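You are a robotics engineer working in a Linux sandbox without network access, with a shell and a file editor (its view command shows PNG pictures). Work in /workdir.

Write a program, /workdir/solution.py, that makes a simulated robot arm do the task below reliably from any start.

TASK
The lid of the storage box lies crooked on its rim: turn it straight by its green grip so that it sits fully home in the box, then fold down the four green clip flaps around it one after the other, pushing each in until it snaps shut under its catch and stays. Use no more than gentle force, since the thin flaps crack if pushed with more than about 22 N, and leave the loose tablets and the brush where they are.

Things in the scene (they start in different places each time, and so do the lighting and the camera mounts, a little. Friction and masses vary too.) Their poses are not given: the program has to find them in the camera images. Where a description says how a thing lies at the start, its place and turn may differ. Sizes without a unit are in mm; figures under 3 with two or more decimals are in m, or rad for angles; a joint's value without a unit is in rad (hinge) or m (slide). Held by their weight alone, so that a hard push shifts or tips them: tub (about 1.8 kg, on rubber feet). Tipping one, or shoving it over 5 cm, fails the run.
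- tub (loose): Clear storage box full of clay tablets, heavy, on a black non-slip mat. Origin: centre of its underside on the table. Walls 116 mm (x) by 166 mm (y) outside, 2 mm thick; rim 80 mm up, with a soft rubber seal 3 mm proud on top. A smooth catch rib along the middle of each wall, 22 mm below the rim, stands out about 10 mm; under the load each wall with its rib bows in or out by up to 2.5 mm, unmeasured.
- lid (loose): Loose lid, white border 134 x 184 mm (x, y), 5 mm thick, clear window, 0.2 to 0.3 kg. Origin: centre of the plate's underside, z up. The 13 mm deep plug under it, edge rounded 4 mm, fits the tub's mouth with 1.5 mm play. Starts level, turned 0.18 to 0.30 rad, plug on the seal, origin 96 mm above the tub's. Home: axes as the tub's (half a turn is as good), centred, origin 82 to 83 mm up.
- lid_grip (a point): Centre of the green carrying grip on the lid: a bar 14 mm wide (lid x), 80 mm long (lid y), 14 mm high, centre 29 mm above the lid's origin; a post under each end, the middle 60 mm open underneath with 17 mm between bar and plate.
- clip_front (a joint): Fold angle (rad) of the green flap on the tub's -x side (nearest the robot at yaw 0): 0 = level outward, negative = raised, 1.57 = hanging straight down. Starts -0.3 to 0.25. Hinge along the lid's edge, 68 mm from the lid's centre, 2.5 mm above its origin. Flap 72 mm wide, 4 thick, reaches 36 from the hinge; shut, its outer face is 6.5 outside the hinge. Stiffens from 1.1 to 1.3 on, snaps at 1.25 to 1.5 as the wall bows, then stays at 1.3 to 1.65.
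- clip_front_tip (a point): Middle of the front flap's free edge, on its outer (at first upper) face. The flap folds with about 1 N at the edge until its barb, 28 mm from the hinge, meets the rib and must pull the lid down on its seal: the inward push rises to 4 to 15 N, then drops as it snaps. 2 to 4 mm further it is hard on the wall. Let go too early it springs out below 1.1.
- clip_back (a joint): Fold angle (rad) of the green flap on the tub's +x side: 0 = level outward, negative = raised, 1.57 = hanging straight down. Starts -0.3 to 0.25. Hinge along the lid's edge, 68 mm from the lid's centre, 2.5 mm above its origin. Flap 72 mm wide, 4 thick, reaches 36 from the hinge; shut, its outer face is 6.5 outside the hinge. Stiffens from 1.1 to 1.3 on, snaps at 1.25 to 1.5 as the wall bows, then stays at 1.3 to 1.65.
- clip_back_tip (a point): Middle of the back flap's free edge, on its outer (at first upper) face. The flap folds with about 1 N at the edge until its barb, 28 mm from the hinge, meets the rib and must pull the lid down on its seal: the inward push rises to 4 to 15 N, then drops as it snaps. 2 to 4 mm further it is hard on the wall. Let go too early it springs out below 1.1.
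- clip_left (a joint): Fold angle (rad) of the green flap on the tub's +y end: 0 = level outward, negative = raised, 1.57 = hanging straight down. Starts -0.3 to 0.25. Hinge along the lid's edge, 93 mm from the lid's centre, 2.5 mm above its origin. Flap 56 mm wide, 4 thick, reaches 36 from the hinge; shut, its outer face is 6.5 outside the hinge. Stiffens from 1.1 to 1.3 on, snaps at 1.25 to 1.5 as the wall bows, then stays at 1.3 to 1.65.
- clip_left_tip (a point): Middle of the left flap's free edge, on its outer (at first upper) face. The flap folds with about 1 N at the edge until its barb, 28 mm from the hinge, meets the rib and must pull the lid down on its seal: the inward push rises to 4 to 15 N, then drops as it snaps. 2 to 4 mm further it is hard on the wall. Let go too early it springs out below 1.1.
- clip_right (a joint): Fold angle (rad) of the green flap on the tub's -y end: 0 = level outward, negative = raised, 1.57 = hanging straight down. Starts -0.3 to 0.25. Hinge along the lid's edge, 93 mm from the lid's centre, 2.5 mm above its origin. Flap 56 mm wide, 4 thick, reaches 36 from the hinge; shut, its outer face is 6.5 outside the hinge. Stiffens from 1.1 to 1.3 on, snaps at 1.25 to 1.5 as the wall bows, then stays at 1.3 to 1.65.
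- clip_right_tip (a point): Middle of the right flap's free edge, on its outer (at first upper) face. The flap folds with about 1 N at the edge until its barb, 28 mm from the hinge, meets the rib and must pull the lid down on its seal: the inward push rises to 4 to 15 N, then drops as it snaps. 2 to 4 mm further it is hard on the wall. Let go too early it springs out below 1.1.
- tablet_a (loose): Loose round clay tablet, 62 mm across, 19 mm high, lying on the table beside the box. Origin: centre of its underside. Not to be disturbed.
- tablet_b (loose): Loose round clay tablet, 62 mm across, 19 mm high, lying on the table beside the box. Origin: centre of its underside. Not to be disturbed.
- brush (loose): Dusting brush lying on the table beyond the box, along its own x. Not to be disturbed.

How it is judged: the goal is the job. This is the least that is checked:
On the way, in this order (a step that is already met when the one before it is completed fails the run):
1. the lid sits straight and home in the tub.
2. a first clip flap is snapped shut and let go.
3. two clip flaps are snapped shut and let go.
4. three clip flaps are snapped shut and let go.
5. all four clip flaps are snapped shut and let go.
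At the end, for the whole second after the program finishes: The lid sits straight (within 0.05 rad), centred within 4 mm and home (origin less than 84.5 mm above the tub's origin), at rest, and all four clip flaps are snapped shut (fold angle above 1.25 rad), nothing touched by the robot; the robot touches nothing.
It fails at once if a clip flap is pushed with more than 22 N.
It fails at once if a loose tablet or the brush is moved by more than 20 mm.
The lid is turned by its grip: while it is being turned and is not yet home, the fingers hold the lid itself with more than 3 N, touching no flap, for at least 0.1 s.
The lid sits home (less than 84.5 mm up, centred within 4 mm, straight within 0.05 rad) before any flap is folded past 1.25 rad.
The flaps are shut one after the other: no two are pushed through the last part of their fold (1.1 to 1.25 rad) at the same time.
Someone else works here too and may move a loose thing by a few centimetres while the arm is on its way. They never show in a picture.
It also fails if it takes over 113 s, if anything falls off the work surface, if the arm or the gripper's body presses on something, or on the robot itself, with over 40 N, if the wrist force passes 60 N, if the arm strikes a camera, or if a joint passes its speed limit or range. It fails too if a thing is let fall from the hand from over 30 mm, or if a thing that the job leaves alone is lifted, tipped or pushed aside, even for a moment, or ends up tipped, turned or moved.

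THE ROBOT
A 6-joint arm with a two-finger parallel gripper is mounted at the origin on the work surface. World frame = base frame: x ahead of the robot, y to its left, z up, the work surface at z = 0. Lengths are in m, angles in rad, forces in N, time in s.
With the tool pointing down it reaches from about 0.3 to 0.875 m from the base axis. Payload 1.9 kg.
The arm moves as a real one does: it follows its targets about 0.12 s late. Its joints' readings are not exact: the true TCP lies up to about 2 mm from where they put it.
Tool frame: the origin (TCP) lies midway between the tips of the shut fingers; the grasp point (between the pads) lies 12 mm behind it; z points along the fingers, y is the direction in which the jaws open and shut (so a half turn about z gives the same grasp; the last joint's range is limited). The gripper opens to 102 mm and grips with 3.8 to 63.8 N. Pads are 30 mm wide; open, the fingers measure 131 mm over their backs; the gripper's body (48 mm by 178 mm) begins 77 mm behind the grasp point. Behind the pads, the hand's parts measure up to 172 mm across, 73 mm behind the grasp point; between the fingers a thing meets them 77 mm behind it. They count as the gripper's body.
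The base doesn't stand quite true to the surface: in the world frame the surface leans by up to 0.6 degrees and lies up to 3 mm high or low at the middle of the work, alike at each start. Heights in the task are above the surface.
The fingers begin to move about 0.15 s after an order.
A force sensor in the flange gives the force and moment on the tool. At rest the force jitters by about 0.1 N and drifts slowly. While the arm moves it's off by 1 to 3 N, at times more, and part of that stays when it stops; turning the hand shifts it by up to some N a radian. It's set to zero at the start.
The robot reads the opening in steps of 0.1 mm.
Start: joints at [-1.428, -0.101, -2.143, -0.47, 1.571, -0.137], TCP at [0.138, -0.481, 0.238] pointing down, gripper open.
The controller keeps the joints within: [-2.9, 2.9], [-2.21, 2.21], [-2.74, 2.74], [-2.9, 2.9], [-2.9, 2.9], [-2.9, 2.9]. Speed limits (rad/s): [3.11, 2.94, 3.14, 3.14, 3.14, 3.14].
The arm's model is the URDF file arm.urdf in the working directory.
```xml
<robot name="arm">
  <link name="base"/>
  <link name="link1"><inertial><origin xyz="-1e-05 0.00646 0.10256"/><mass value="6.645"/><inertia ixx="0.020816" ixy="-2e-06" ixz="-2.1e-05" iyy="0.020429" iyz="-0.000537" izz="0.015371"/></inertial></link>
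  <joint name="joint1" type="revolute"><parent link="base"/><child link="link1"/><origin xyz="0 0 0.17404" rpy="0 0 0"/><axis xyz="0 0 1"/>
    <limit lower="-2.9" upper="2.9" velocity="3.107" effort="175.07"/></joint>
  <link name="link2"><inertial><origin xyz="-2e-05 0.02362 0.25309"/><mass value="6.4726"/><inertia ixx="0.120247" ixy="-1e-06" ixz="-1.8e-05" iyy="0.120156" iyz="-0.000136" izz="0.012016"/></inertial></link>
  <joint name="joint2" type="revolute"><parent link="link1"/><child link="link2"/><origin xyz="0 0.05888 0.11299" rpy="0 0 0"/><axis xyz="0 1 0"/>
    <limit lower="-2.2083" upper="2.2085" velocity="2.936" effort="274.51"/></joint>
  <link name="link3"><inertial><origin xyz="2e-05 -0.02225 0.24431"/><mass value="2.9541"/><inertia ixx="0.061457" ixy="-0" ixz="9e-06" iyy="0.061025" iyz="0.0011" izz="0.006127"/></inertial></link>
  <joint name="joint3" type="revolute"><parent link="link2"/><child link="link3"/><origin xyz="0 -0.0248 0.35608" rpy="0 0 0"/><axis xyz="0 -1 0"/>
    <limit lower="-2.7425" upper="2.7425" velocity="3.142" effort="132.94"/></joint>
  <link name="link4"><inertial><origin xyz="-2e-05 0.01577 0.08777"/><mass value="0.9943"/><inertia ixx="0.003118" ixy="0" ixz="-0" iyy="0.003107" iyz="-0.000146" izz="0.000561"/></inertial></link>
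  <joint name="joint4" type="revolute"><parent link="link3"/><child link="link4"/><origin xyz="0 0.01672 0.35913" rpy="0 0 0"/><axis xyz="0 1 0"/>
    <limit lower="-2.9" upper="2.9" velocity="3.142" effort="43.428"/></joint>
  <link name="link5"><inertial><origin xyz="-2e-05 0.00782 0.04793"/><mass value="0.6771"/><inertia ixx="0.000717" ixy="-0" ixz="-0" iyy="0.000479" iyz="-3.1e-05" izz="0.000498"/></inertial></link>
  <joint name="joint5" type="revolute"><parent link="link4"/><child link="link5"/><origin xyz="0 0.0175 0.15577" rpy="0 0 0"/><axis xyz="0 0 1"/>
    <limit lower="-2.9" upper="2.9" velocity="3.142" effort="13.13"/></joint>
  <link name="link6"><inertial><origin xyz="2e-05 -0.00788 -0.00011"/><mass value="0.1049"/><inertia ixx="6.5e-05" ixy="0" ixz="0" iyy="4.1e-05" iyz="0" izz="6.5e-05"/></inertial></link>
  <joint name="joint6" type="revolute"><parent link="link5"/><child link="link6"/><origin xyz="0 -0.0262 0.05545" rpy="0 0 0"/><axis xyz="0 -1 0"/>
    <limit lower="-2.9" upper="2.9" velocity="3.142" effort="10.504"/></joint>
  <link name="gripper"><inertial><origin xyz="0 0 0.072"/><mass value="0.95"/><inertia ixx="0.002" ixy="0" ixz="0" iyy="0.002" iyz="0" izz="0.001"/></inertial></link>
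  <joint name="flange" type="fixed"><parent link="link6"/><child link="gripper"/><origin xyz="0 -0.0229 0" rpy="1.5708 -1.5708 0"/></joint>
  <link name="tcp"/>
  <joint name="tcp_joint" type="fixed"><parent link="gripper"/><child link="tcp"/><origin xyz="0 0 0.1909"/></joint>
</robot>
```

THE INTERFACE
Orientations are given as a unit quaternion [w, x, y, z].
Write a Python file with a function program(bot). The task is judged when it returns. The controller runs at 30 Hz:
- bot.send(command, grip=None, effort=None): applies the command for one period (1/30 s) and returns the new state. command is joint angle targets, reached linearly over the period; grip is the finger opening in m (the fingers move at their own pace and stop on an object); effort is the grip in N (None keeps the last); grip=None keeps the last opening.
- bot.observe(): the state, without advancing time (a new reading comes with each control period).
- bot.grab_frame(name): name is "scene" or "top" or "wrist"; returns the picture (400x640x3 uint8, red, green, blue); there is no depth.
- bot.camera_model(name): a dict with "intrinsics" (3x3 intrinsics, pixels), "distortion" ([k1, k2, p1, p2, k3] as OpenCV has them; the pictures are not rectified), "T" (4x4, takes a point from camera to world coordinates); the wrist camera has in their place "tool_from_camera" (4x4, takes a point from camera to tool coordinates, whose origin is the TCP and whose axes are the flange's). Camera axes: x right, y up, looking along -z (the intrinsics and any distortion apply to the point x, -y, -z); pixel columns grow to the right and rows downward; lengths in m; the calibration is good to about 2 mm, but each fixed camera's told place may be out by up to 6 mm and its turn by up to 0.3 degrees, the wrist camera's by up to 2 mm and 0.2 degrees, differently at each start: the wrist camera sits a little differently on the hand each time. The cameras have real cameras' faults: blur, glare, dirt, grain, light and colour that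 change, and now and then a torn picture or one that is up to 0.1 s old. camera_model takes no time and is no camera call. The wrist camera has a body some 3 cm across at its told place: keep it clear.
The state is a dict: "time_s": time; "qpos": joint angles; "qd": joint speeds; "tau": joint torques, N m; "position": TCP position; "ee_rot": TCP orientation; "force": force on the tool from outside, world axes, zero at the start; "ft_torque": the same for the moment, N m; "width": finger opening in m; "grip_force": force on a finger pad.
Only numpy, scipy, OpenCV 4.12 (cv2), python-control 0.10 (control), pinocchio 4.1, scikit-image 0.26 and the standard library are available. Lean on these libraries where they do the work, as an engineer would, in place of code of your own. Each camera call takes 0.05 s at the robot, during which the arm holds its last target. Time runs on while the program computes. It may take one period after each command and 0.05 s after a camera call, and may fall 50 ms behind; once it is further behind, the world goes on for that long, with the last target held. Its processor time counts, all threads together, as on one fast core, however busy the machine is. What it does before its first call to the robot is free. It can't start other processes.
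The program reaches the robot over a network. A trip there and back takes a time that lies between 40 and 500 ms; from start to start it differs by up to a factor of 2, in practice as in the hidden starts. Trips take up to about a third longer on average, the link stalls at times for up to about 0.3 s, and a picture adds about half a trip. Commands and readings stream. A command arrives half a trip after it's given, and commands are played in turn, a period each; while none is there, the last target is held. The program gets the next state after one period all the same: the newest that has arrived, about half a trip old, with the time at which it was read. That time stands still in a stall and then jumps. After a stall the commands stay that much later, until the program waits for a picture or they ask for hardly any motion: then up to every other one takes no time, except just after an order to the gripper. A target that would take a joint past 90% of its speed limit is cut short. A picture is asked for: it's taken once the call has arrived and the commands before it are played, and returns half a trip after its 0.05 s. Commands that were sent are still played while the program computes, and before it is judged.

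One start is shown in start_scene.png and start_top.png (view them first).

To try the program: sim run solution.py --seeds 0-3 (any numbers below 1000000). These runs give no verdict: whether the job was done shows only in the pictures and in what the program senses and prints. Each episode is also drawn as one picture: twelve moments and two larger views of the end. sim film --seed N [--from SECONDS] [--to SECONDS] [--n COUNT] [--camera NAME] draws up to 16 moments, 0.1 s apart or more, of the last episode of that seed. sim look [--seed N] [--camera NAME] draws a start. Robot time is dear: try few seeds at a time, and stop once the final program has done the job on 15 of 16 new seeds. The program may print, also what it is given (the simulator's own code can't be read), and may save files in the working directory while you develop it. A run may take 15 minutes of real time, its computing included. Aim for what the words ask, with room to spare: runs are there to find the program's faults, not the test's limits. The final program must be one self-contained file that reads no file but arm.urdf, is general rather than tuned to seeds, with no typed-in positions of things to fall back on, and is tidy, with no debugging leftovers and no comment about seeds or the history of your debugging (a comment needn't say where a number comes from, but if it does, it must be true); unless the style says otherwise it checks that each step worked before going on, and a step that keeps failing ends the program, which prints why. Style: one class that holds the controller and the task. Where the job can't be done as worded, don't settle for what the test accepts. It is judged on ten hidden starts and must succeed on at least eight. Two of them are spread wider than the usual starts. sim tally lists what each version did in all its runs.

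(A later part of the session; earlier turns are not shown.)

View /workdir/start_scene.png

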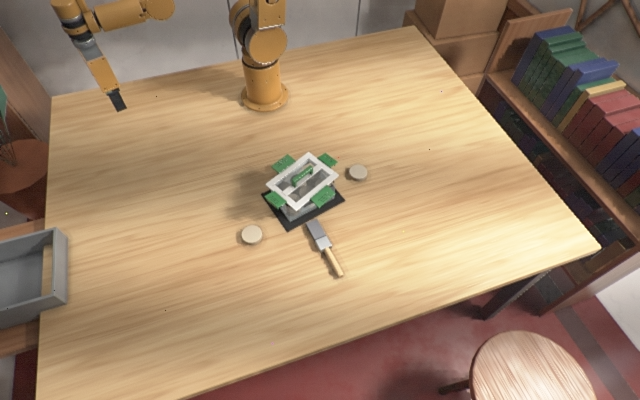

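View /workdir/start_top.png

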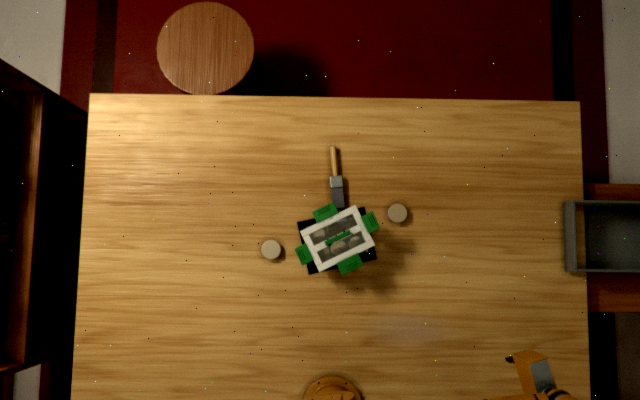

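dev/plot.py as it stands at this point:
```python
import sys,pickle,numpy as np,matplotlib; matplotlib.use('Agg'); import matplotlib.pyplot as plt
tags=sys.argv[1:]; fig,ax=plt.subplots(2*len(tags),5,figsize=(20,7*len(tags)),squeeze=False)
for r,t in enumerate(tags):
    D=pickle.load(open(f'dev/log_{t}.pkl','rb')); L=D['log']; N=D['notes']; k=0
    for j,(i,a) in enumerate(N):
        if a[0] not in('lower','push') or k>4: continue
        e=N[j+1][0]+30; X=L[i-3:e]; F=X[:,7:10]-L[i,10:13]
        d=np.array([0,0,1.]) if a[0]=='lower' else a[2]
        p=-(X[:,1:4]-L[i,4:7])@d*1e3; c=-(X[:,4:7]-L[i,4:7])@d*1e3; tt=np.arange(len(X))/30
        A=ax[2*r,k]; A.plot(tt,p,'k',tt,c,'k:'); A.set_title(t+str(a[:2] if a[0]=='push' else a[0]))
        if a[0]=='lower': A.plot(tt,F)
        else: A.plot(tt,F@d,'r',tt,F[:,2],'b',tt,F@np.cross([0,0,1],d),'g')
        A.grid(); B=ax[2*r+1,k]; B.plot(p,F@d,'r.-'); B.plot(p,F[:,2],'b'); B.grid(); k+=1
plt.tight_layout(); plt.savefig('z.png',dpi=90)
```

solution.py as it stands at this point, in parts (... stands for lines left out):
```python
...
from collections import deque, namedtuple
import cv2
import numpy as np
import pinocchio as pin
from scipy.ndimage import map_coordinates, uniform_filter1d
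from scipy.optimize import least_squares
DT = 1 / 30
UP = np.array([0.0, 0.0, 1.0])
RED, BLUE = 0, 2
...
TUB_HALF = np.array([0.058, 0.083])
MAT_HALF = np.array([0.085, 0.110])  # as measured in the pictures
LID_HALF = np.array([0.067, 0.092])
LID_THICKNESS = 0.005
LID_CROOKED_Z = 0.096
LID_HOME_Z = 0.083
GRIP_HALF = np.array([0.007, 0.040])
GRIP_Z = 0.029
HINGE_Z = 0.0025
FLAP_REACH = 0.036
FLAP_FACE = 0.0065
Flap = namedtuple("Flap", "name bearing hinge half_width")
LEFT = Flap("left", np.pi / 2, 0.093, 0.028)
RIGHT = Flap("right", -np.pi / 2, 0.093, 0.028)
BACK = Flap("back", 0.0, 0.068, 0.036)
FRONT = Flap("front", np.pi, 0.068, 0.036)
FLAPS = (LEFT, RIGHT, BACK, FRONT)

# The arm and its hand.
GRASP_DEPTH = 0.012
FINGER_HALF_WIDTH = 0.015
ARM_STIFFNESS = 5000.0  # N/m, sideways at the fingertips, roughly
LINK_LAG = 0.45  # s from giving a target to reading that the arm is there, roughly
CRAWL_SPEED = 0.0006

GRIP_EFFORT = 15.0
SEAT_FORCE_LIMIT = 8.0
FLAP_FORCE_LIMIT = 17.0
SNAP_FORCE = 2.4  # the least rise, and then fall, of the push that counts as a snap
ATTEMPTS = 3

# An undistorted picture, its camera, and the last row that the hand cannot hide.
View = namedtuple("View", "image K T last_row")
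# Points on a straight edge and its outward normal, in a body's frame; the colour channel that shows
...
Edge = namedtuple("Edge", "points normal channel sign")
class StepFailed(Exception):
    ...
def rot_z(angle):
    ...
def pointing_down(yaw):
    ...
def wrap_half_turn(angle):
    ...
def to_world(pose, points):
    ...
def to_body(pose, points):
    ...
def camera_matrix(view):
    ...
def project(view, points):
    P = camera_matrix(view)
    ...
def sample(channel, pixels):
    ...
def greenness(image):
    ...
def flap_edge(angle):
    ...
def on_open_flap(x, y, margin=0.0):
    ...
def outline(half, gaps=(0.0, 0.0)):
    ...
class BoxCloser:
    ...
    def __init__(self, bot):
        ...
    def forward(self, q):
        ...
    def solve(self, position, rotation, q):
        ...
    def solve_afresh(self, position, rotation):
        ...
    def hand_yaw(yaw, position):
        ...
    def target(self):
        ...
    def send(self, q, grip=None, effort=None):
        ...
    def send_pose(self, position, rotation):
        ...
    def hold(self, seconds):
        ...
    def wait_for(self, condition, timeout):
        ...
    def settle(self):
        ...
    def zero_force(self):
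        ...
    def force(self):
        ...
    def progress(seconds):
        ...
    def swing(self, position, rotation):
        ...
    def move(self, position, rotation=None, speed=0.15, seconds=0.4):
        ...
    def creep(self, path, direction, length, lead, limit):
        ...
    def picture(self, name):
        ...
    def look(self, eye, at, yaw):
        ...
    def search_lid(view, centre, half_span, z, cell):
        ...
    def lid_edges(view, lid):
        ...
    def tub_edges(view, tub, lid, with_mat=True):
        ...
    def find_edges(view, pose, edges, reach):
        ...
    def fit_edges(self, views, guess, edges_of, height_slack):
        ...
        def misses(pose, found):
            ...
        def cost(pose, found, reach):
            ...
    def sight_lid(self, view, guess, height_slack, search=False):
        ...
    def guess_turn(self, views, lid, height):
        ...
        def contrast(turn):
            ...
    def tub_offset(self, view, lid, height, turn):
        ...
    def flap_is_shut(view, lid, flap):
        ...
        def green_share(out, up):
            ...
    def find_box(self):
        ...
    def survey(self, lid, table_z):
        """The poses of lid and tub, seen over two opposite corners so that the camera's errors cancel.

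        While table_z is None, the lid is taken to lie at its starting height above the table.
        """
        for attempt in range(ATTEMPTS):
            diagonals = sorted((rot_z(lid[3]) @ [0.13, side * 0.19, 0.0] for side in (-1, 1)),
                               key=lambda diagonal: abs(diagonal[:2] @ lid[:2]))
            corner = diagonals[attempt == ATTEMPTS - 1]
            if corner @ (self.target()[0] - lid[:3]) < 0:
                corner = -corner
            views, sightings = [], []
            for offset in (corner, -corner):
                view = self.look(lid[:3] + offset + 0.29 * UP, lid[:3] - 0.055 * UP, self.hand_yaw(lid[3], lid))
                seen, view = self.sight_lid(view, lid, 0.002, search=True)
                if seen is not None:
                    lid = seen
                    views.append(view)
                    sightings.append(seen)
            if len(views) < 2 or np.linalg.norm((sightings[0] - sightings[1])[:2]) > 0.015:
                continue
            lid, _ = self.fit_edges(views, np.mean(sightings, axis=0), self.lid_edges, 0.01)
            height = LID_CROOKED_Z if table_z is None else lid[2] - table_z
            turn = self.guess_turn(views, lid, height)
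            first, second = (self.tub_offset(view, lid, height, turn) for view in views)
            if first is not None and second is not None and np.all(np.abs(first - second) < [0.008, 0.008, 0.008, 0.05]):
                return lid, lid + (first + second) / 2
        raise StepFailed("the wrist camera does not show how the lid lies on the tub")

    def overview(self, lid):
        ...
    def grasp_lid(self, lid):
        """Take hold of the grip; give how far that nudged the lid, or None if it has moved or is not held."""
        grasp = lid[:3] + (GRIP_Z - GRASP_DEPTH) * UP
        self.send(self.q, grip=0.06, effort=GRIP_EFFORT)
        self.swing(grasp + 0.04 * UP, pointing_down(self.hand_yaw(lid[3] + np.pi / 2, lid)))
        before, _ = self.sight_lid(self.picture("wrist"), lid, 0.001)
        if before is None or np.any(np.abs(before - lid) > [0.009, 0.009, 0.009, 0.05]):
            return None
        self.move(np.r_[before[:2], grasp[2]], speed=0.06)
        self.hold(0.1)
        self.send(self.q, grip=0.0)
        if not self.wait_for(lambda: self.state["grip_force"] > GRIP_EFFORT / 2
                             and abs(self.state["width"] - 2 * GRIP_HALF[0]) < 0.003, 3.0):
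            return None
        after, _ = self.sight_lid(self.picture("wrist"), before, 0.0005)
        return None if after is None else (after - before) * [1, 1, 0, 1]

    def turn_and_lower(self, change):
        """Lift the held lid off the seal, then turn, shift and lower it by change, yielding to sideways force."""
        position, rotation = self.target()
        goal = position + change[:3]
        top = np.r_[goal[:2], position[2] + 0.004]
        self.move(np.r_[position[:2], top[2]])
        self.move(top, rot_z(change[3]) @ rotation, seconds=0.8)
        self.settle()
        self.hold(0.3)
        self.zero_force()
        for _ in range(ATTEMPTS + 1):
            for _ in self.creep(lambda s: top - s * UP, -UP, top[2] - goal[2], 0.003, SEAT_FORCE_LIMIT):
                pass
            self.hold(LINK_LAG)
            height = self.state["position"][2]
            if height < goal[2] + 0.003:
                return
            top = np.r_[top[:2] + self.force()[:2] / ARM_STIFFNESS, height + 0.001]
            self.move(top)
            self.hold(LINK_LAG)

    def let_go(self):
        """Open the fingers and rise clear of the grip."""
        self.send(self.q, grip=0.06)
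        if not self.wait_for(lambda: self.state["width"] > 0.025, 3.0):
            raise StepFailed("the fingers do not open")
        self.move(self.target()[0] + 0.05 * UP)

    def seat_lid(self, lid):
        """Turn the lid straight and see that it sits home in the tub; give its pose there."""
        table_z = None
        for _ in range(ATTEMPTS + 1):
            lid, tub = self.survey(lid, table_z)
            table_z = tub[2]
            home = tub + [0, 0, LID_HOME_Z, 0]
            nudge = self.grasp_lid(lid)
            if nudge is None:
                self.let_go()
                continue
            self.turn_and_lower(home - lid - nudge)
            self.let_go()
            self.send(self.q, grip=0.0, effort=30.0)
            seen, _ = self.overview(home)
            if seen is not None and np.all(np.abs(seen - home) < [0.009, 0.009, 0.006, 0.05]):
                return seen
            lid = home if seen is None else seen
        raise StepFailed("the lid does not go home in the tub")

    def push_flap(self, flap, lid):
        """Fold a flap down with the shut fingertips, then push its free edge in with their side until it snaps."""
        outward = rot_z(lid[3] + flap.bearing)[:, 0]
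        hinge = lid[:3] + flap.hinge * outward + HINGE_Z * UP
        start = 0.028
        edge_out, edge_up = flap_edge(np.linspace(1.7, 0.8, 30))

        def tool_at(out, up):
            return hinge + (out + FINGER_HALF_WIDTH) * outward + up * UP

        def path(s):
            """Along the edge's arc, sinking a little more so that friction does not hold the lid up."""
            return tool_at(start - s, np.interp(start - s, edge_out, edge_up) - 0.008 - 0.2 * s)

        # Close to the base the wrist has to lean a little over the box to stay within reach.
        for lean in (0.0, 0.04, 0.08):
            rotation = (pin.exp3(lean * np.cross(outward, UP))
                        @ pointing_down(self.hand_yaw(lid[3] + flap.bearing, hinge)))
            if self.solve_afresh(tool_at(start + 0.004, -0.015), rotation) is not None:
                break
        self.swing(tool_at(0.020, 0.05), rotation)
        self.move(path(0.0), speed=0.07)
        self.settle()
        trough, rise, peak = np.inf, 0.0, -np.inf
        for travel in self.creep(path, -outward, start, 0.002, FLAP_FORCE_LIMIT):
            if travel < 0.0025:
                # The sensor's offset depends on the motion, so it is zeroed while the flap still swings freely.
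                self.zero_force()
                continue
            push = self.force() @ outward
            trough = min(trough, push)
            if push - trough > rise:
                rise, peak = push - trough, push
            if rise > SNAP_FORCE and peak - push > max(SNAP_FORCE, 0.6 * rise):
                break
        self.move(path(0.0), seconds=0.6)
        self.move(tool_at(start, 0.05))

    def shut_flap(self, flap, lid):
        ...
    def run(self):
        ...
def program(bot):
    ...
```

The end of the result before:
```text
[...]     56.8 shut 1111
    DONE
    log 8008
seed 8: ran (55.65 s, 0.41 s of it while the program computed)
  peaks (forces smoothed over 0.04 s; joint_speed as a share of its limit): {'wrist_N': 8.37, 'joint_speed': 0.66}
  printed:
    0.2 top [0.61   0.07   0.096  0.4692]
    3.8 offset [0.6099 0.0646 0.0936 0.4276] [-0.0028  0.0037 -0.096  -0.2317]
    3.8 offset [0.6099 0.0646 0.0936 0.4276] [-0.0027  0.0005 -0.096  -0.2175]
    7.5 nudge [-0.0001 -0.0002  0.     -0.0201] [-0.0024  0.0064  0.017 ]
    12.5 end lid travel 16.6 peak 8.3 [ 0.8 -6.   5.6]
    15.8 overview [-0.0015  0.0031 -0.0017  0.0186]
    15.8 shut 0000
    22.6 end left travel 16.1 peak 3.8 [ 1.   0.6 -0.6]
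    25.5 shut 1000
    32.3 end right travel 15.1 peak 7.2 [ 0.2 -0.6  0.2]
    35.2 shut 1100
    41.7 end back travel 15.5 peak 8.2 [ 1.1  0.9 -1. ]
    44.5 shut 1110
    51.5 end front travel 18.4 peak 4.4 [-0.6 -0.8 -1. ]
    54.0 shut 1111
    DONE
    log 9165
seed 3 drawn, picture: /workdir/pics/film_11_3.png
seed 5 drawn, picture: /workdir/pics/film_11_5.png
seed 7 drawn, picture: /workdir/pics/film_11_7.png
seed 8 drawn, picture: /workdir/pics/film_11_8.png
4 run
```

```bash
cd /workdir; python3 - <<'E'
s=open('solution.py').read()
def rep(a,b):
    global s
    assert s.count(a)==1,a
    s=s.replace(a,b)
rep('''            lid, _ = self.fit_edges(views, np.mean(sightings, axis=0), self.lid_edges, 0.01)
''','''            lid = np.mean(sightings, axis=0)
            lid[2] = self.fit_edges(views, lid, self.lid_edges, 0.01)[0][2]
''')
rep("np.abs(before - lid) > [0.009, 0.009, 0.009, 0.05]","np.abs(before - lid) > [0.014, 0.014, 0.01, 0.06]")
rep('''        self.swing(grasp + 0.04 * UP, pointing_down(self.hand_yaw(lid[3] + np.pi / 2, lid)))
''','''        yaw = self.hand_yaw(lid[3] + np.pi / 2, lid)
        self.swing(grasp + 0.04 * UP, pointing_down(yaw))
''')
rep("self.move(np.r_[before[:2], grasp[2]], speed=0.06)","self.move(np.r_[before[:2], grasp[2]], pointing_down(yaw + before[3] - lid[3]), speed=0.06)")
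rep('''then turn, shift and lower it by change, yielding to sideways force."""''','''then turn, shift and lower it by change; tell if it got down.

        Where the plug catches on the rim, the hand yields to the sideways force and tries again.
        """''')
rep('''            if height < goal[2] + 0.003:
                return
''','''            if height < goal[2] + 0.003:
                return True
''')
rep('''            self.move(top)
            self.hold(LINK_LAG)
''','''            self.move(top)
            self.hold(LINK_LAG)
        return False
''')
rep('''            if nudge is None:
                self.let_go()
                continue
            self.turn_and_lower(home - lid - nudge)
            self.let_go()
            self.send(self.q, grip=0.0, effort=30.0)
            seen, _ = self.overview(home)
            if seen is not None and np.all(np.abs(seen - home) < [0.009, 0.009, 0.006, 0.05]):
                return seen
            lid = home if seen is None else seen
''','''            lowered = nudge is not None and self.turn_and_lower(home - lid - nudge)
            self.let_go()
            if lowered:
                self.send(self.q, grip=0.0, effort=30.0)
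                seen, _ = self.overview(home)
                if seen is not None and np.all(np.abs(seen - home) < [0.012, 0.012, 0.007, 0.05]):
                    return seen
''')
rep('''            if first is not None and second is not None and np.all(np.abs(first - second) < [0.008, 0.008, 0.008, 0.05]):
''','''            if first is None or second is None:
                continue
            if np.all(np.abs(first - second) < [0.009, 0.009, 0.009, 0.05]):
''')
open('solution.py','w').write(s)
E
cat solution.py dev/wrap.txt - > dev/fa.py <<'E'
SNAP_FORCE=99
_t=BoxCloser.turn_and_lower
BoxCloser.turn_and_lower=lambda s,c:_t(s,c+[.0035,-.003,0,.01])
E
cat solution.py dev/wrap.txt - > dev/fb.py <<'E'
_t=BoxCloser.turn_and_lower; _p=BoxCloser.push_flap; n=[0,0]
def t(s,c):
    n[0]+=1; return _t(s,c+([.008,0,0,0] if n[0]==1 else 0))
def p(s,f,l):
    global FLAP_FORCE_LIMIT
    n[1]+=1; FLAP_FORCE_LIMIT=2.5 if n[1]==3 else 17; _p(s,f,l)
BoxCloser.turn_and_lower=t; BoxCloser.push_flap=p
E
sim run dev/fa.py --seeds 9; sim run dev/fb.py --seeds 10
```

```text
seed 9: ran (81.71 s, 0.41 s of it while the program computed)
  peaks (forces smoothed over 0.04 s; joint_speed as a share of its limit): {'wrist_N': 40.89, 'joint_speed': 0.67}
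  printed:
    0.3 top [ 0.62   -0.05    0.096   0.5292]
    4.2 offset [ 0.6173 -0.0588  0.0941  0.503 ] [-0.0004 -0.0008 -0.096  -0.3004]
    4.2 offset [ 0.6173 -0.0588  0.0941  0.503 ] [-0.0006 -0.0029 -0.096  -0.2861]
    8.4 nudge [-0.0014 -0.0005 -0.     -0.002 ] [-0.0034  0.0039  0.017 ]
    12.0 end lid travel 6.9 peak 8.4 [-4.4  0.5  7.2]
    15.4 end lid travel 9.3 peak 4.4 [3.2 1.  3.2]
    19.0 overview [-0.0024 -0.0002 -0.001   0.0059]
    19.0 shut 0000
    30.9 end left travel 15.6 peak 17.0 [-6.6 13.9  7.2]
    34.4 shut 1000
    53.5 end right travel 18.1 peak 16.5 [  3.8 -16.    0.3]
    56.8 shut 1100
    65.6 end back travel 16.0 peak 17.1 [16.2  1.7 -5.1]
    68.4 shut 1110
    77.2 end front travel 18.2 peak 17.1 [-14.7  -3.    8.1]
    79.9 shut 1111
    DONE
    log 5394
seed 9 drawn, picture: /workdir/pics/film_12_9.png
1 run
seed 10: ran (41.24 s, 2.08 s of it while the program computed)
  peaks (forces smoothed over 0.04 s; joint_speed as a share of its limit): {'wrist_N': 23.16, 'joint_speed': 0.67}
  printed:
    0.2 top [ 0.535   0.02    0.096  -0.0108]
    4.6 offset [ 0.5348  0.0134  0.0928 -0.0073] [-0.0007  0.0046 -0.096  -0.2769]
    4.6 offset [ 0.5348  0.0134  0.0928 -0.0073] [ 0.0023  0.0015 -0.096  -0.2825]
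    9.2 nudge [ 0.0002  0.0001 -0.     -0.0004] [0.0003 0.0007 0.017 ]
    12.7 end lid travel 6.3 peak 10.3 [-4.7 -0.2  9.2]
    14.5 end lid travel 1.0 peak 10.0 [-3.8  1.2  9.2]
    16.4 end lid travel 1.2 peak 9.4 [-3.6  1.6  8.6]
    18.3 end lid travel 1.0 peak 10.0 [-3.   1.4  9.4]
    25.1 UNCLEAR lid_edges [ 0.5562  0.007   0.0926 -0.1797]
    25.8 UNCLEAR lid_edges [ 0.5583  0.0066  0.0926 -0.1738]
    26.6 UNCLEAR lid_edges [ 0.5583  0.0066  0.0926 -0.174 ]
    28.4 UNCLEAR lid_edges [ 0.5554  0.0044  0.0938 -0.1622]
    29.1 UNCLEAR lid_edges [ 0.5555  0.0046  0.0936 -0.1618]
    29.8 UNCLEAR lid_edges [ 0.5554  0.0046  0.0936 -0.1626]
    31.8 UNCLEAR lid_edges [ 0.5403  0.0202  0.0956 -0.2824]
    32.5 UNCLEAR lid_edges [ 0.5404  0.0205  0.0958 -0.2818]
    33.2 UNCLEAR lid_edges [ 0.5404  0.0204  0.0959 -0.282 ]
    38.0 UNCLEAR lid_edges [ 0.558   0.0138  0.0903 -0.4088]
    38.8 UNCLEAR lid_edges [ 0.5578  0.0139  0.0903 -0.4077]
    39.5 UNCLEAR lid_edges [ 0.5579  0.0139  0.0903 -0.4075]
    Traceback (most recent call last):
      File "/workdir/dev/fb.py", line 648, in program
        try: d.run(); print("DONE")
             ~~~~~^^
      File "/workdir/dev/fb.py", line 593, in run
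        lid = self.seat_lid(self.find_box())
      File "/workdir/dev/fb.py", line 530, in seat_lid
        lid, tub = self.survey(lid, table_z)
                   ~~~~~~~~~~~^^^^^^^^^^^^^^
      File "/workdir/dev/fb.py", line 469, in survey
        raise StepFailed("the wrist camera does not show how the lid lies on the tub")
    program.StepFailed: the wrist camera does not show how the lid lies on the tub
    
    log 5301
seed 10 drawn, picture: /workdir/pics/film_13_10.png
1 run
```

```bash
cd /workdir; python3 dev/plot.py 5394;  python3 -c "
import cv2,numpy as np,pickle
D=pickle.load(open('dev/log_5301.pkl','rb')); S=D['views']
ims=[S[i][0][:260,100:540,::-1] for i in (1,2,5,6,9,12,15,16)]
cv2.imwrite('z2.png',(255*(np.vstack([np.hstack(ims[i:i+4]) for i in (0,4)])/255)**.7).astype('uint8'))
np.set_printoptions(precision=3,suppress=True,linewidth=200)
for t in('5301','5394'):
  D=pickle.load(open(f'dev/log_{t}.pkl','rb'));L=D['log']; F=np.linalg.norm(L[:,7:10]-L[:,10:13],axis=1); i0=[i for i,a in D['notes'] if a[0]=='lower'][0]
  print(t,L[F.argmax(),0],F.max())
  for r in L[i0:i0+190:6]: print(r[0],(r[1:4]-L[i0,4:7])*1e3,(r[4:7]-L[i0,4:7])*1e3,r[7:10]-r[10:13],r[13:16]-L[i0,13:16],r[16]*1e3)
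"
```

View /workdir/z.png

View /workdir/z2.png

```text
5301 19.025 25.038045021364834
11.1083 [-0.009  0.035  0.244] [0. 0. 0.] [-0.137 -0.029  0.198] [0. 0. 0.] 13.886000000000001
11.125 [-0.008  0.034  0.24 ] [-0.     0.    -0.444] [-0.001 -0.092  0.201] [-0.002  0.007  0.008] 13.886000000000001
11.4917 [-0.     0.034  0.22 ] [ 0.    -0.    -1.333] [ 0.067 -0.008  0.153] [0.003 0.013 0.001] 13.886000000000001
11.7167 [-0.242  0.056 -0.75 ] [ 0.    -0.    -2.667] [ 0.011  0.182 -0.24 ] [0.009 0.021 0.022] 13.886000000000001
11.9167 [ 0.431 -0.007 -1.212] [ 0.   -0.   -3.94] [-0.399  0.359 -0.155] [0.    0.013 0.007] 13.886000000000001
12.1 [ 0.199  0.016 -2.678] [ 0.    -0.    -5.138] [ 0.808  0.153 -0.105] [-0.001  0.008  0.031] 13.886000000000001
12.3167 [ 0.225  0.005 -3.946] [ 0.    -0.    -6.249] [-0.496 -1.11   1.064] [-0.005  0.133  0.027] 13.886000000000001
12.5083 [ 0.277  0.005 -4.994] [ 0.    -0.    -7.582] [-1.519 -0.737  3.713] [0.007 0.215 0.006] 13.886000000000001
12.7083 [ 0.469 -0.058 -6.067] [ 0.    -0.    -8.887] [-4.933 -0.151  9.823] [-0.014  0.946  0.057] 14.017000000000001
12.8667 [ 0.827 -0.21  -6.619] [ 0.    -0.    -8.887] [-5.031 -1.247 11.073] [-0.203  0.955  0.105] 14.017000000000001
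13.1083 [ 1.234 -0.46  -7.399] [ 0.    -0.    -8.887] [-5.188 -1.759 12.352] [-0.438  0.863  0.159] 14.148000000000001
13.2917 [ 1.258 -0.467 -7.392] [-0.194 -0.074 -8.364] [-4.784 -1.575 11.656] [-0.47   0.747  0.167] 14.148000000000001
13.5083 [ 1.257 -0.467 -7.393] [-0.893 -0.339 -6.482] [-4.673 -1.833 11.737] [-0.473  0.748  0.156] 14.148000000000001
13.7167 [ 0.603 -0.392 -6.554] [-0.926 -0.351 -6.393] [ 2.608 -1.75   3.998] [-0.481 -0.717  0.031] 14.148000000000001
13.9083 [-0.629 -0.069 -6.221] [-0.926 -0.351 -6.393] [ 2.912 -1.491  3.708] [-0.363 -0.535  0.009] 14.148000000000001
14.0917 [-0.75  -0.079 -6.341] [-0.926 -0.351 -6.838] [ 2.797 -0.732  3.815] [-0.201 -0.605  0.027] 14.148000000000001
14.3 [-0.82  -0.095 -6.407] [-0.926 -0.351 -8.171] [2.822 0.19  3.465] [-0.088 -0.611  0.041] 14.148000000000001
14.5083 [-1.009 -0.094 -7.119] [-0.926 -0.351 -9.504] [-2.663  1.241  8.257] [0.133 0.352 0.037] 14.148000000000001
14.7167 [-1.033 -0.241 -8.477] [-0.926 -0.351 -9.727] [-6.798 -0.379 12.973] [-0.224  1.205  0.141] 14.279000000000002
14.9083 [-1.104 -0.372 -9.388] [-0.926 -0.351 -9.727] [-5.012 -0.388 11.116] [-0.205  0.932  0.158] 14.541000000000002
15.075 [-1.095 -0.373 -9.392] [-1.04  -0.356 -9.588] [-5.386 -0.366 11.49 ] [-0.198  0.983  0.162] 14.541000000000002
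15.3083 [-1.099 -0.374 -9.393] [-1.915 -0.394 -8.53 ] [-5.601 -0.226 11.465] [-0.203  0.956  0.153] 14.541000000000002
15.5167 [-1.474 -0.364 -9.171] [-2.029 -0.399 -8.392] [ 2.422 -0.178  3.009] [-0.156 -0.609  0.107] 14.541000000000002
15.7083 [-1.987 -0.337 -8.549] [-2.029 -0.399 -8.392] [2.048 0.575 2.798] [ 0.007 -0.545  0.08 ] 14.41
15.9083 [-2.065 -0.328 -8.533] [-2.029 -0.399 -8.614] [ 2.743 -0.078  2.594] [ 0.018 -0.595  0.071] 14.41
16.1083 [-2.067 -0.33  -8.48 ] [-2.029 -0.399 -9.947] [2.743 0.049 2.274] [ 0.012 -0.598  0.078] 14.41
16.2917 [-2.124 -0.321 -8.848] [ -2.029  -0.399 -11.28 ] [2.263 0.525 3.075] [ 0.028 -0.458  0.083] 14.41
16.5083 [ -2.51   -0.225 -10.795] [ -2.029  -0.399 -11.947] [-4.194  2.34   8.713] [0.249 0.788 0.093] 14.672
16.6917 [ -2.273  -0.269 -11.543] [ -2.029  -0.399 -11.947] [-6.406  1.119 13.104] [0.11  1.194 0.084] 14.803000000000003
16.8833 [ -2.18   -0.285 -11.579] [ -2.036  -0.398 -11.94 ] [-6.867  0.724 13.216] [0.058 1.232 0.071] 14.803000000000003
17.1083 [ -2.178  -0.284 -11.578] [ -2.913  -0.303 -11.053] [-6.57   0.821 13.209] [0.066 1.24  0.073] 14.803000000000003
17.2833 [ -2.31   -0.27  -11.541] [ -3.382  -0.252 -10.578] [-1.654  0.62   9.96 ] [0.008 0.107 0.05 ] 14.803000000000003
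5394 12.4167 42.85487059138093
10.4417 [-0.007  0.013  0.252] [0. 0. 0.] [0.133 0.108 0.009] [0. 0. 0.] 13.886000000000001
10.6583 [-0.008 -0.023  0.231] [ 0.    -0.    -1.333] [-0.101 -0.109 -0.215] [-0.002 -0.004 -0.006] 13.886000000000001
10.825 [-0.089 -0.011 -0.073] [ 0.    -0.    -2.667] [0.13  0.196 0.439] [ 0.005 -0.013 -0.001] 13.886000000000001
11.0667 [ 0.211 -0.072 -1.354] [ 0. -0. -4.] [-0.138  0.044 -0.081] [ 0.005 -0.    -0.01 ] 13.886000000000001
11.25 [ 0.311 -0.066 -2.183] [ 0.    -0.    -4.967] [ 0.223 -0.411  0.551] [ 0.021 -0.008 -0.006] 13.886000000000001
11.4417 [ 0.075 -0.013 -3.687] [ 0.    -0.    -6.294] [ 0.234 -0.297  1.289] [ 0.018 -0.008 -0.014] 13.886000000000001
11.6667 [ 0.126 -0.021 -4.768] [ 0.    -0.    -7.585] [-0.985 -0.281  1.537] [ 0.055  0.108 -0.011] 13.886000000000001
11.85 [ 0.178  0.006 -5.823] [ 0.    -0.    -8.666] [-2.284  0.266  3.528] [ 0.124  0.345 -0.027] 13.886000000000001
12.0667 [ 0.282 -0.001 -6.921] [ 0.    -0.    -9.452] [-11.009   1.296  13.072] [ 0.45   2.105 -0.058] 14.017000000000001
12.25 [ 0.234 -0.025 -7.374] [ 0.    -0.    -9.452] [-19.455   2.268  21.501] [ 0.577  3.965 -0.054] 14.017000000000001
12.4167 [ 0.187 -0.055 -7.769] [ 0.    -0.    -9.452] [-28.796   4.26   31.451] [ 0.929  5.879 -0.076] 14.017000000000001
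12.6333 [ 0.184 -0.055 -7.78 ] [-2.826  0.429 -8.111] [-28.664   4.021  31.05 ] [ 0.932  5.881 -0.074] 14.017000000000001
12.8333 [ 0.177 -0.054 -7.786] [-5.653  0.858 -6.769] [-28.43    3.717  31.183] [ 0.909  5.793 -0.067] 14.017000000000001
13.0583 [-2.557  0.449 -8.003] [-5.653  0.858 -6.769] [ 0.444 -0.263  0.817] [-0.048  0.053 -0.05 ] 14.017000000000001
13.225 [-5.646  0.894 -7.464] [-5.653  0.858 -6.769] [ 0.052 -1.775 -0.154] [ 0.007  0.015 -0.026] 14.017000000000001
13.4583 [-5.672  0.897 -7.016] [-5.653  0.858 -7.658] [-0.275 -0.874 -0.191] [-0.004  0.004 -0.011] 14.017000000000001
13.625 [-5.714  0.907 -7.051] [-5.653  0.858 -8.992] [-0.17  -1.08  -0.284] [-0.002 -0.003 -0.008] 14.017000000000001
13.8417 [-5.742  0.876 -7.081] [-5.653  0.858 -9.881] [ 0.033 -1.015 -0.47 ] [ 0.007 -0.012 -0.012] 14.017000000000001
13.9833 [-5.669  0.838 -7.917] [ -5.653   0.858 -10.676] [ 0.815 -1.029  0.245] [ 0.026 -0.031 -0.028] 14.017000000000001
14.2167 [-5.478  0.806 -9.398] [ -5.653   0.858 -12.009] [ 1.522 -0.141  0.551] [ 0.085 -0.204 -0.086] 14.017000000000001
14.4333 [ -5.485   0.814 -10.672] [ -5.653   0.858 -13.342] [ 2.661 -0.574  1.042] [ 0.13  -0.31  -0.138] 14.017000000000001
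14.5833 [ -5.497   0.822 -11.549] [ -5.653   0.858 -14.348] [ 2.413 -0.292  1.599] [ 0.144 -0.365 -0.142] 14.017000000000001
14.85 [ -5.515   0.83  -13.327] [ -5.653   0.858 -15.66 ] [2.368 0.086 2.286] [ 0.177 -0.467 -0.165] 14.017000000000001
15.0667 [ -5.507   0.833 -14.351] [ -5.653   0.858 -16.771] [2.713 0.763 1.927] [ 0.188 -0.532 -0.184] 14.017000000000001
15.2667 [ -5.482   0.83  -15.312] [ -5.653   0.858 -16.771] [3.516 0.476 2.133] [ 0.213 -0.572 -0.202] 14.017000000000001
15.4583 [ -5.317   0.809 -16.327] [ -5.653   0.858 -16.771] [3.57  1.079 3.441] [ 0.26  -0.638 -0.249] 14.017000000000001
15.6583 [ -5.325   0.812 -16.429] [ -5.653   0.858 -16.771] [4.    1.099 4.492] [ 0.255 -0.707 -0.264] 14.017000000000001
15.85 [ -5.335   0.813 -16.434] [ -5.653   0.858 -16.771] [4.517 0.772 4.933] [ 0.222 -0.831 -0.263] 14.017000000000001
16.0667 [ -5.361   0.82  -16.454] [ -5.653   0.858 -16.771] [5.213 0.703 4.992] [ 0.213 -0.979 -0.255] 14.017000000000001
16.2583 [ -5.361   0.818 -16.455] [ -5.653   0.858 -16.771] [5.209 0.627 4.816] [ 0.205 -0.989 -0.256] 14.017000000000001
16.45 [ -6.518   0.768 -17.622] [ -5.653   0.858 -16.771] [0.411 0.532 2.387] [ 0.021  0.01  -0.008] 39.300000000000004
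16.625 [ -6.603   0.788 -17.753] [-5.653  0.858  8.229] [ 0.413 -0.577  2.726] [ 0.016 -0.005 -0.011] 59.474000000000004
```

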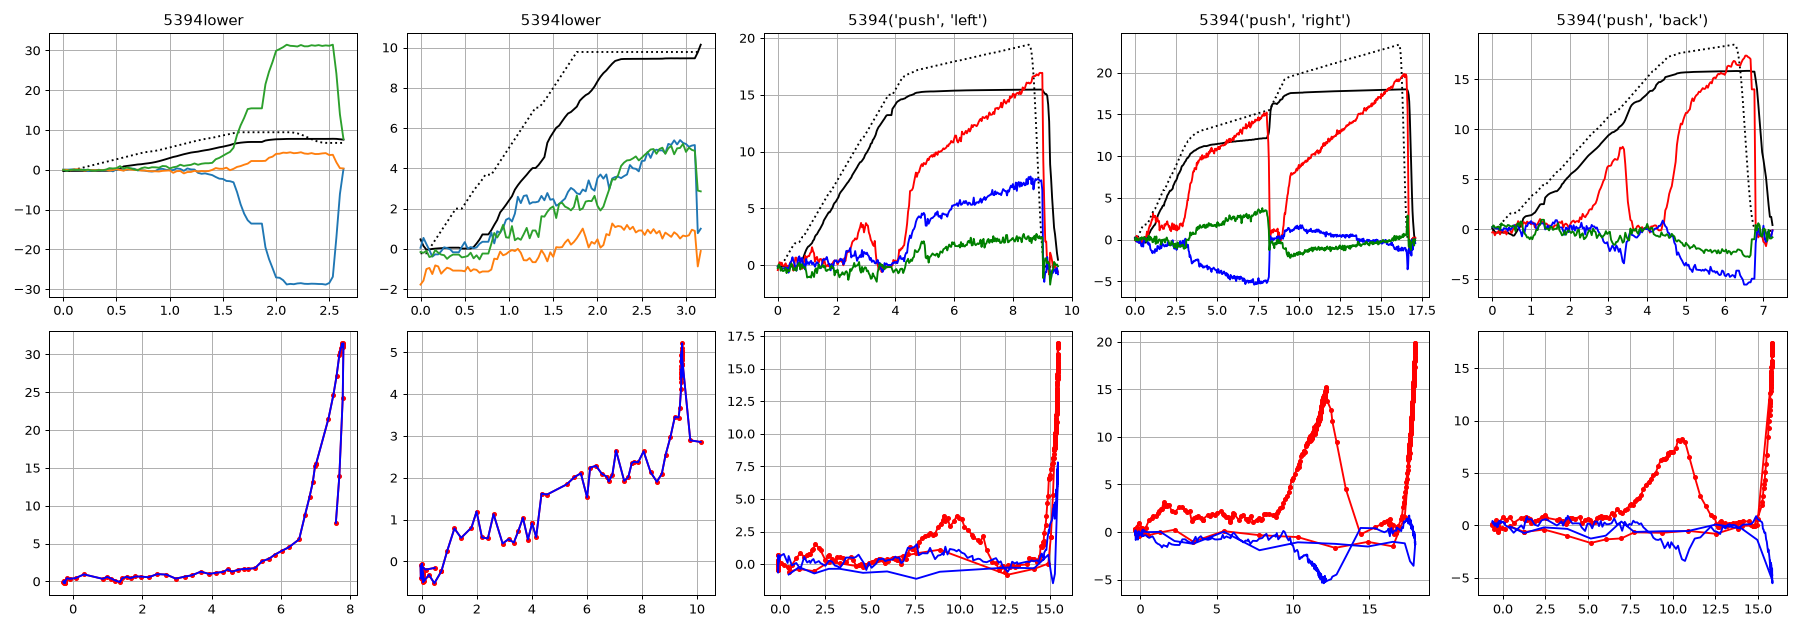

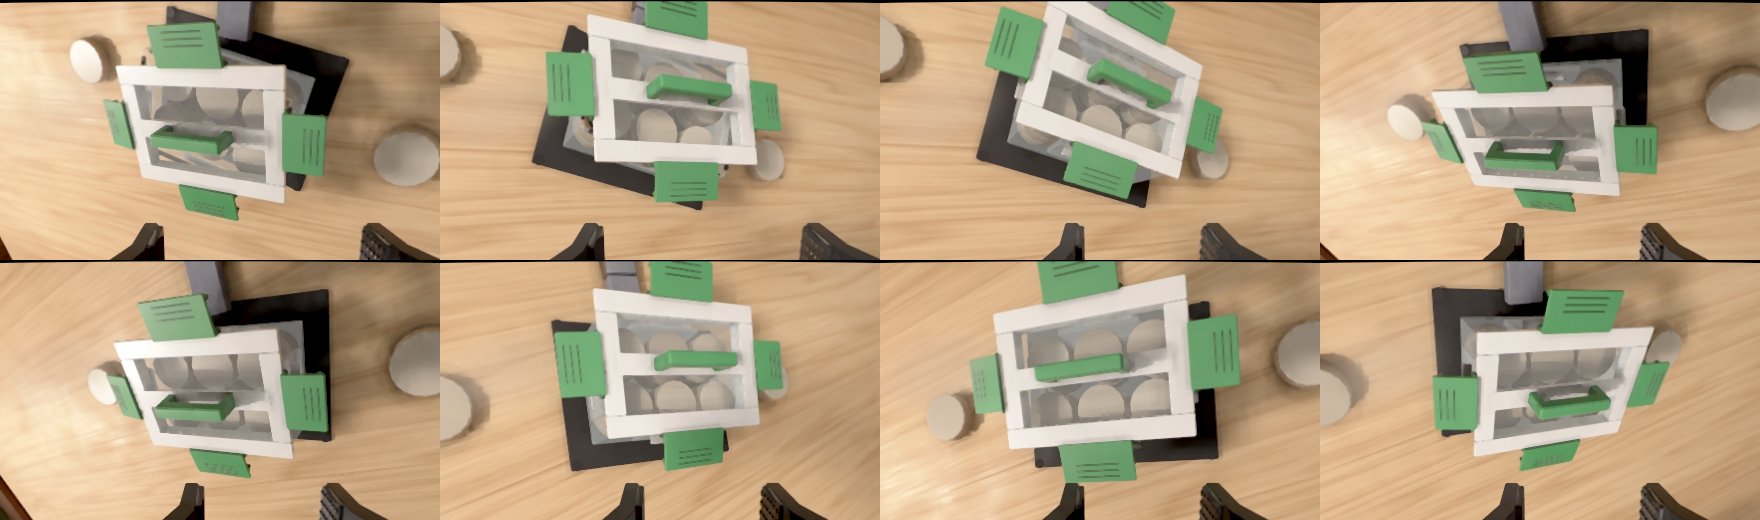

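```bash
cd /workdir; python3 - <<'E'
s=open('solution.py').read()
def rep(a,b):
    global s
    assert s.count(a)==1,a
    s=s.replace(a,b)
a=s.index('    def turn_and_lower'); b=s.index('    def let_go')
s=s[:a]+'''    def turn_and_lower(self, change):
        """Lift the held lid off the seal, then turn, shift and lower it by change; tell if it got down.

        Where the plug catches on the rim, the hand steps the way it is pushed and tries again.
        If that does not help, the lid is put back level where it was.
        """
        position, rotation = self.target()
        goal = position + change[:3]
        lifted = position + 0.003 * UP
        top = np.r_[goal[:2], lifted[2]]
        self.move(lifted)
        for _ in range(ATTEMPTS + 1):
            self.move(top, rot_z(change[3]) @ rotation, seconds=0.8)
            self.settle()
            self.hold(0.3)
            self.zero_force()
            for _ in self.creep(lambda s: top - s * UP, -UP, top[2] - goal[2], 0.0016, SEAT_FORCE_LIMIT):
                pass
            if self.state["position"][2] < goal[2] + 0.003:
                return True
            sideways = self.force() * [1, 1, 0]
            self.move(top)
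            top += 0.002 * sideways / max(np.linalg.norm(sideways), 1.0)
        self.move(lifted, rotation, seconds=0.8)
        self.move(position)
        return False

'''+s[b:]
rep("ARM_STIFFNESS = 5000.0  # N/m, sideways at the fingertips, roughly\n","")
rep("FLAP_FORCE_LIMIT = 17.0","FLAP_FORCE_LIMIT = 16.0")
rep('''            """Along the edge's arc, sinking a little more so that friction does not hold the lid up."""
            return tool_at(start - s, np.interp(start - s, edge_out, edge_up) - 0.008 - 0.2 * s)
''','''            """Along the edge's arc, sinking as the push rises so that friction helps to draw the lid down."""
            return tool_at(start - s, np.interp(start - s, edge_out, edge_up) - 0.008 - 0.0004 * rise)
''')
rep('''        trough, rise, peak = np.inf, 0.0, -np.inf
''','')
rep('''        edge_out, edge_up = flap_edge(np.linspace(1.7, 0.8, 30))
''','''        edge_out, edge_up = flap_edge(np.linspace(1.7, 0.8, 30))
        trough, rise, peak = np.inf, 0.0, -np.inf
''')
open('solution.py','w').write(s)
E
cat solution.py dev/wrap.txt - > dev/fa.py <<'E'
_t=BoxCloser.turn_and_lower
BoxCloser.turn_and_lower=lambda s,c:_t(s,c+[0,.005,0,.01])
E
cat solution.py dev/wrap.txt - > dev/fb.py <<'E'
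_t=BoxCloser.turn_and_lower; _p=BoxCloser.push_flap; n=[0,0]
def t(s,c):
    n[0]+=1; return _t(s,c+([.008,0,0,0] if n[0]==1 else 0))
def p(s,f,l):
    global FLAP_FORCE_LIMIT
    n[1]+=1; FLAP_FORCE_LIMIT=2.2 if n[1]==3 else 16; _p(s,f,l)
BoxCloser.turn_and_lower=t; BoxCloser.push_flap=p
E
sim run dev/fa.py --seeds 9; sim run dev/fb.py --seeds 10; python3 dev/plot.py 5394
```

View /workdir/z.png

```text
seed 9: ran (83.36 s, 2.41 s of it while the program computed)
  peaks (forces smoothed over 0.04 s; joint_speed as a share of its limit): {'wrist_N': 32.0, 'joint_speed': 0.65}
  printed:
    0.3 top [ 0.62   -0.05    0.096   0.5292]
    4.2 offset [ 0.6173 -0.0588  0.0941  0.503 ] [-0.0004 -0.0008 -0.096  -0.3004]
    4.2 offset [ 0.6173 -0.0588  0.0941  0.503 ] [-0.0006 -0.0029 -0.096  -0.2861]
    8.4 nudge [-0.0014 -0.0005 -0.     -0.002 ] [-0.0034  0.0039  0.017 ]
    12.8 end lid travel 5.6 peak 8.6 [-1.9 -3.2  7.7]
    18.1 end lid travel 10.4 peak 8.3 [-0.7 -2.4  7.9]
    23.4 end lid travel 10.8 peak 8.7 [-4.6  0.4  7.4]
    29.1 end lid travel 9.0 peak 8.1 [5.7 0.7 5.8]
    35.2 offset [ 0.6125 -0.0572  0.0939  0.3058] [ 0.0044 -0.0025 -0.0958 -0.0956]
    35.2 UNCLEAR lid_edges [ 0.6112 -0.06    0.0939  0.3165]
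    35.2 UNCLEAR <lambda> [ 0.6151 -0.0594 -0.0019  0.2159]
    35.2 UNCLEAR <lambda> [ 0.6145 -0.0586 -0.0019  0.2213]
    35.2 offset [ 0.6125 -0.0572  0.0939  0.3058] None
    39.1 UNCLEAR lid_edges [ 0.6104 -0.0574  0.0908  0.3059]
    39.1 offset [ 0.6112 -0.0599  0.0908  0.3052] [ 0.0046 -0.0024 -0.0927 -0.0918]
    39.1 offset [ 0.6112 -0.0599  0.0908  0.3052] [ 0.0057  0.0004 -0.0927 -0.0891]
    43.2 nudge [-0.0015 -0.0006  0.     -0.0005] [-0.0024  0.0038  0.017 ]
    47.1 end lid travel 4.5 peak 8.3 [-3.7  0.2  7.5]
    52.5 end lid travel 9.5 peak 8.3 [-1.5 -3.6  7.3]
    57.4 end lid travel 9.5 peak 8.5 [-3.3 -1.1  7.7]
    62.1 end lid travel 6.4 peak 8.2 [6.4 1.2 4.9]
    68.4 UNCLEAR <lambda> [ 0.6158 -0.0633 -0.0019  0.3554]
    68.4 UNCLEAR <lambda> [ 0.6092 -0.0512 -0.0019  0.3843]
    68.4 offset [ 0.6069 -0.054   0.0934  0.3009] None
    68.4 offset [ 0.6069 -0.054   0.0934  0.3009] [ 0.0108 -0.0022 -0.0953 -0.0416]
    72.2 offset [ 0.6067 -0.0544  0.0932  0.2998] [ 0.0108 -0.0023 -0.0951 -0.0417]
    72.2 UNCLEAR <lambda> [ 0.5989 -0.0653 -0.0019  0.2232]
    72.2 UNCLEAR <lambda> [ 0.6013 -0.0535 -0.0019  0.3275]
    72.2 offset [ 0.6067 -0.0544  0.0932  0.2998] None
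    74.9 UNCLEAR lid_edges [ 0.6047 -0.0465  0.093   0.2454]
    79.7 UNCLEAR lid_edges [ 0.6125 -0.0598  0.093   0.3413]
    80.5 UNCLEAR lid_edges [ 0.6125 -0.0598  0.093   0.3415]
    81.4 UNCLEAR lid_edges [ 0.6125 -0.0598  0.093   0.3413]
    Traceback (most recent call last):
      File "/workdir/dev/fa.py", line 649, in program
        try: d.run(); print("DONE")
             ~~~~~^^
      File "/workdir/dev/fa.py", line 594, in run
        lid = self.seat_lid(self.find_box())
      File "/workdir/dev/fa.py", line 531, in seat_lid
        lid, tub = self.survey(lid, table_z)
                   ~~~~~~~~~~~^^^^^^^^^^^^^^
      File "/workdir/dev/fa.py", line 468, in survey
        raise StepFailed("the wrist camera does not show how the lid lies on the tub")
    program.StepFailed: the wrist camera does not show how the lid lies on the tub
    
    log 5394
seed 9 drawn, picture: /workdir/pics/film_14_9.png
1 run
seed 10: ran (95.14 s, 0.72 s of it while the program computed)
  peaks (forces smoothed over 0.04 s; joint_speed as a share of its limit): {'wrist_N': 17.96, 'joint_speed': 0.67}
  printed:
    0.2 top [ 0.535   0.02    0.096  -0.0108]
    4.6 offset [ 0.5348  0.0134  0.0928 -0.0073] [-0.0007  0.0046 -0.096  -0.2769]
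    4.6 offset [ 0.5348  0.0134  0.0928 -0.0073] [ 0.0023  0.0015 -0.096  -0.2825]
    9.2 nudge [ 0.0002  0.0001 -0.     -0.0004] [0.0003 0.0007 0.017 ]
    13.2 end lid travel 5.1 peak 8.5 [-3.9  0.1  7.6]
    16.8 end lid travel 5.1 peak 8.1 [-3.9 -0.1  7.1]
    20.5 end lid travel 5.7 peak 9.0 [-5.1  0.1  7.4]
    24.8 end lid travel 8.0 peak 8.2 [-5.6  1.6  5.9]
    32.2 offset [ 0.5357  0.0134  0.0936 -0.008 ] [ 0.0021  0.0011 -0.0968 -0.2821]
    32.2 offset [ 0.5357  0.0134  0.0936 -0.008 ] [-0.0016  0.0054 -0.0968 -0.2771]
    36.1 nudge [ 0.0001  0.0008 -0.     -0.0011] [-0.0003  0.0001  0.017 ]
    43.1 end lid travel 16.3 peak 8.2 [-2.9  0.1  7.7]
    45.9 overview [ 0.      0.0004 -0.0021  0.0027]
    45.9 shut 0000
    52.4 end left travel 13.9 peak 3.6 [ 0.4  0.6 -0.2]
    55.3 shut 1000
    62.6 end right travel 17.1 peak 3.4 [-0.2 -0.4  0.2]
    66.0 shut 1100
    72.0 end back travel 12.4 peak 2.9 [ 2.2 -0.8 -1.6]
    74.9 shut 1100
    81.5 end back travel 15.2 peak 6.1 [ 1.8 -1.4  1.6]
    84.4 shut 1110
    90.9 end front travel 17.3 peak 5.3 [-1.6  1.2 -1.5]
    93.5 shut 1111
    DONE
    log 5301
seed 10 drawn, picture: /workdir/pics/film_15_10.png
1 run
```

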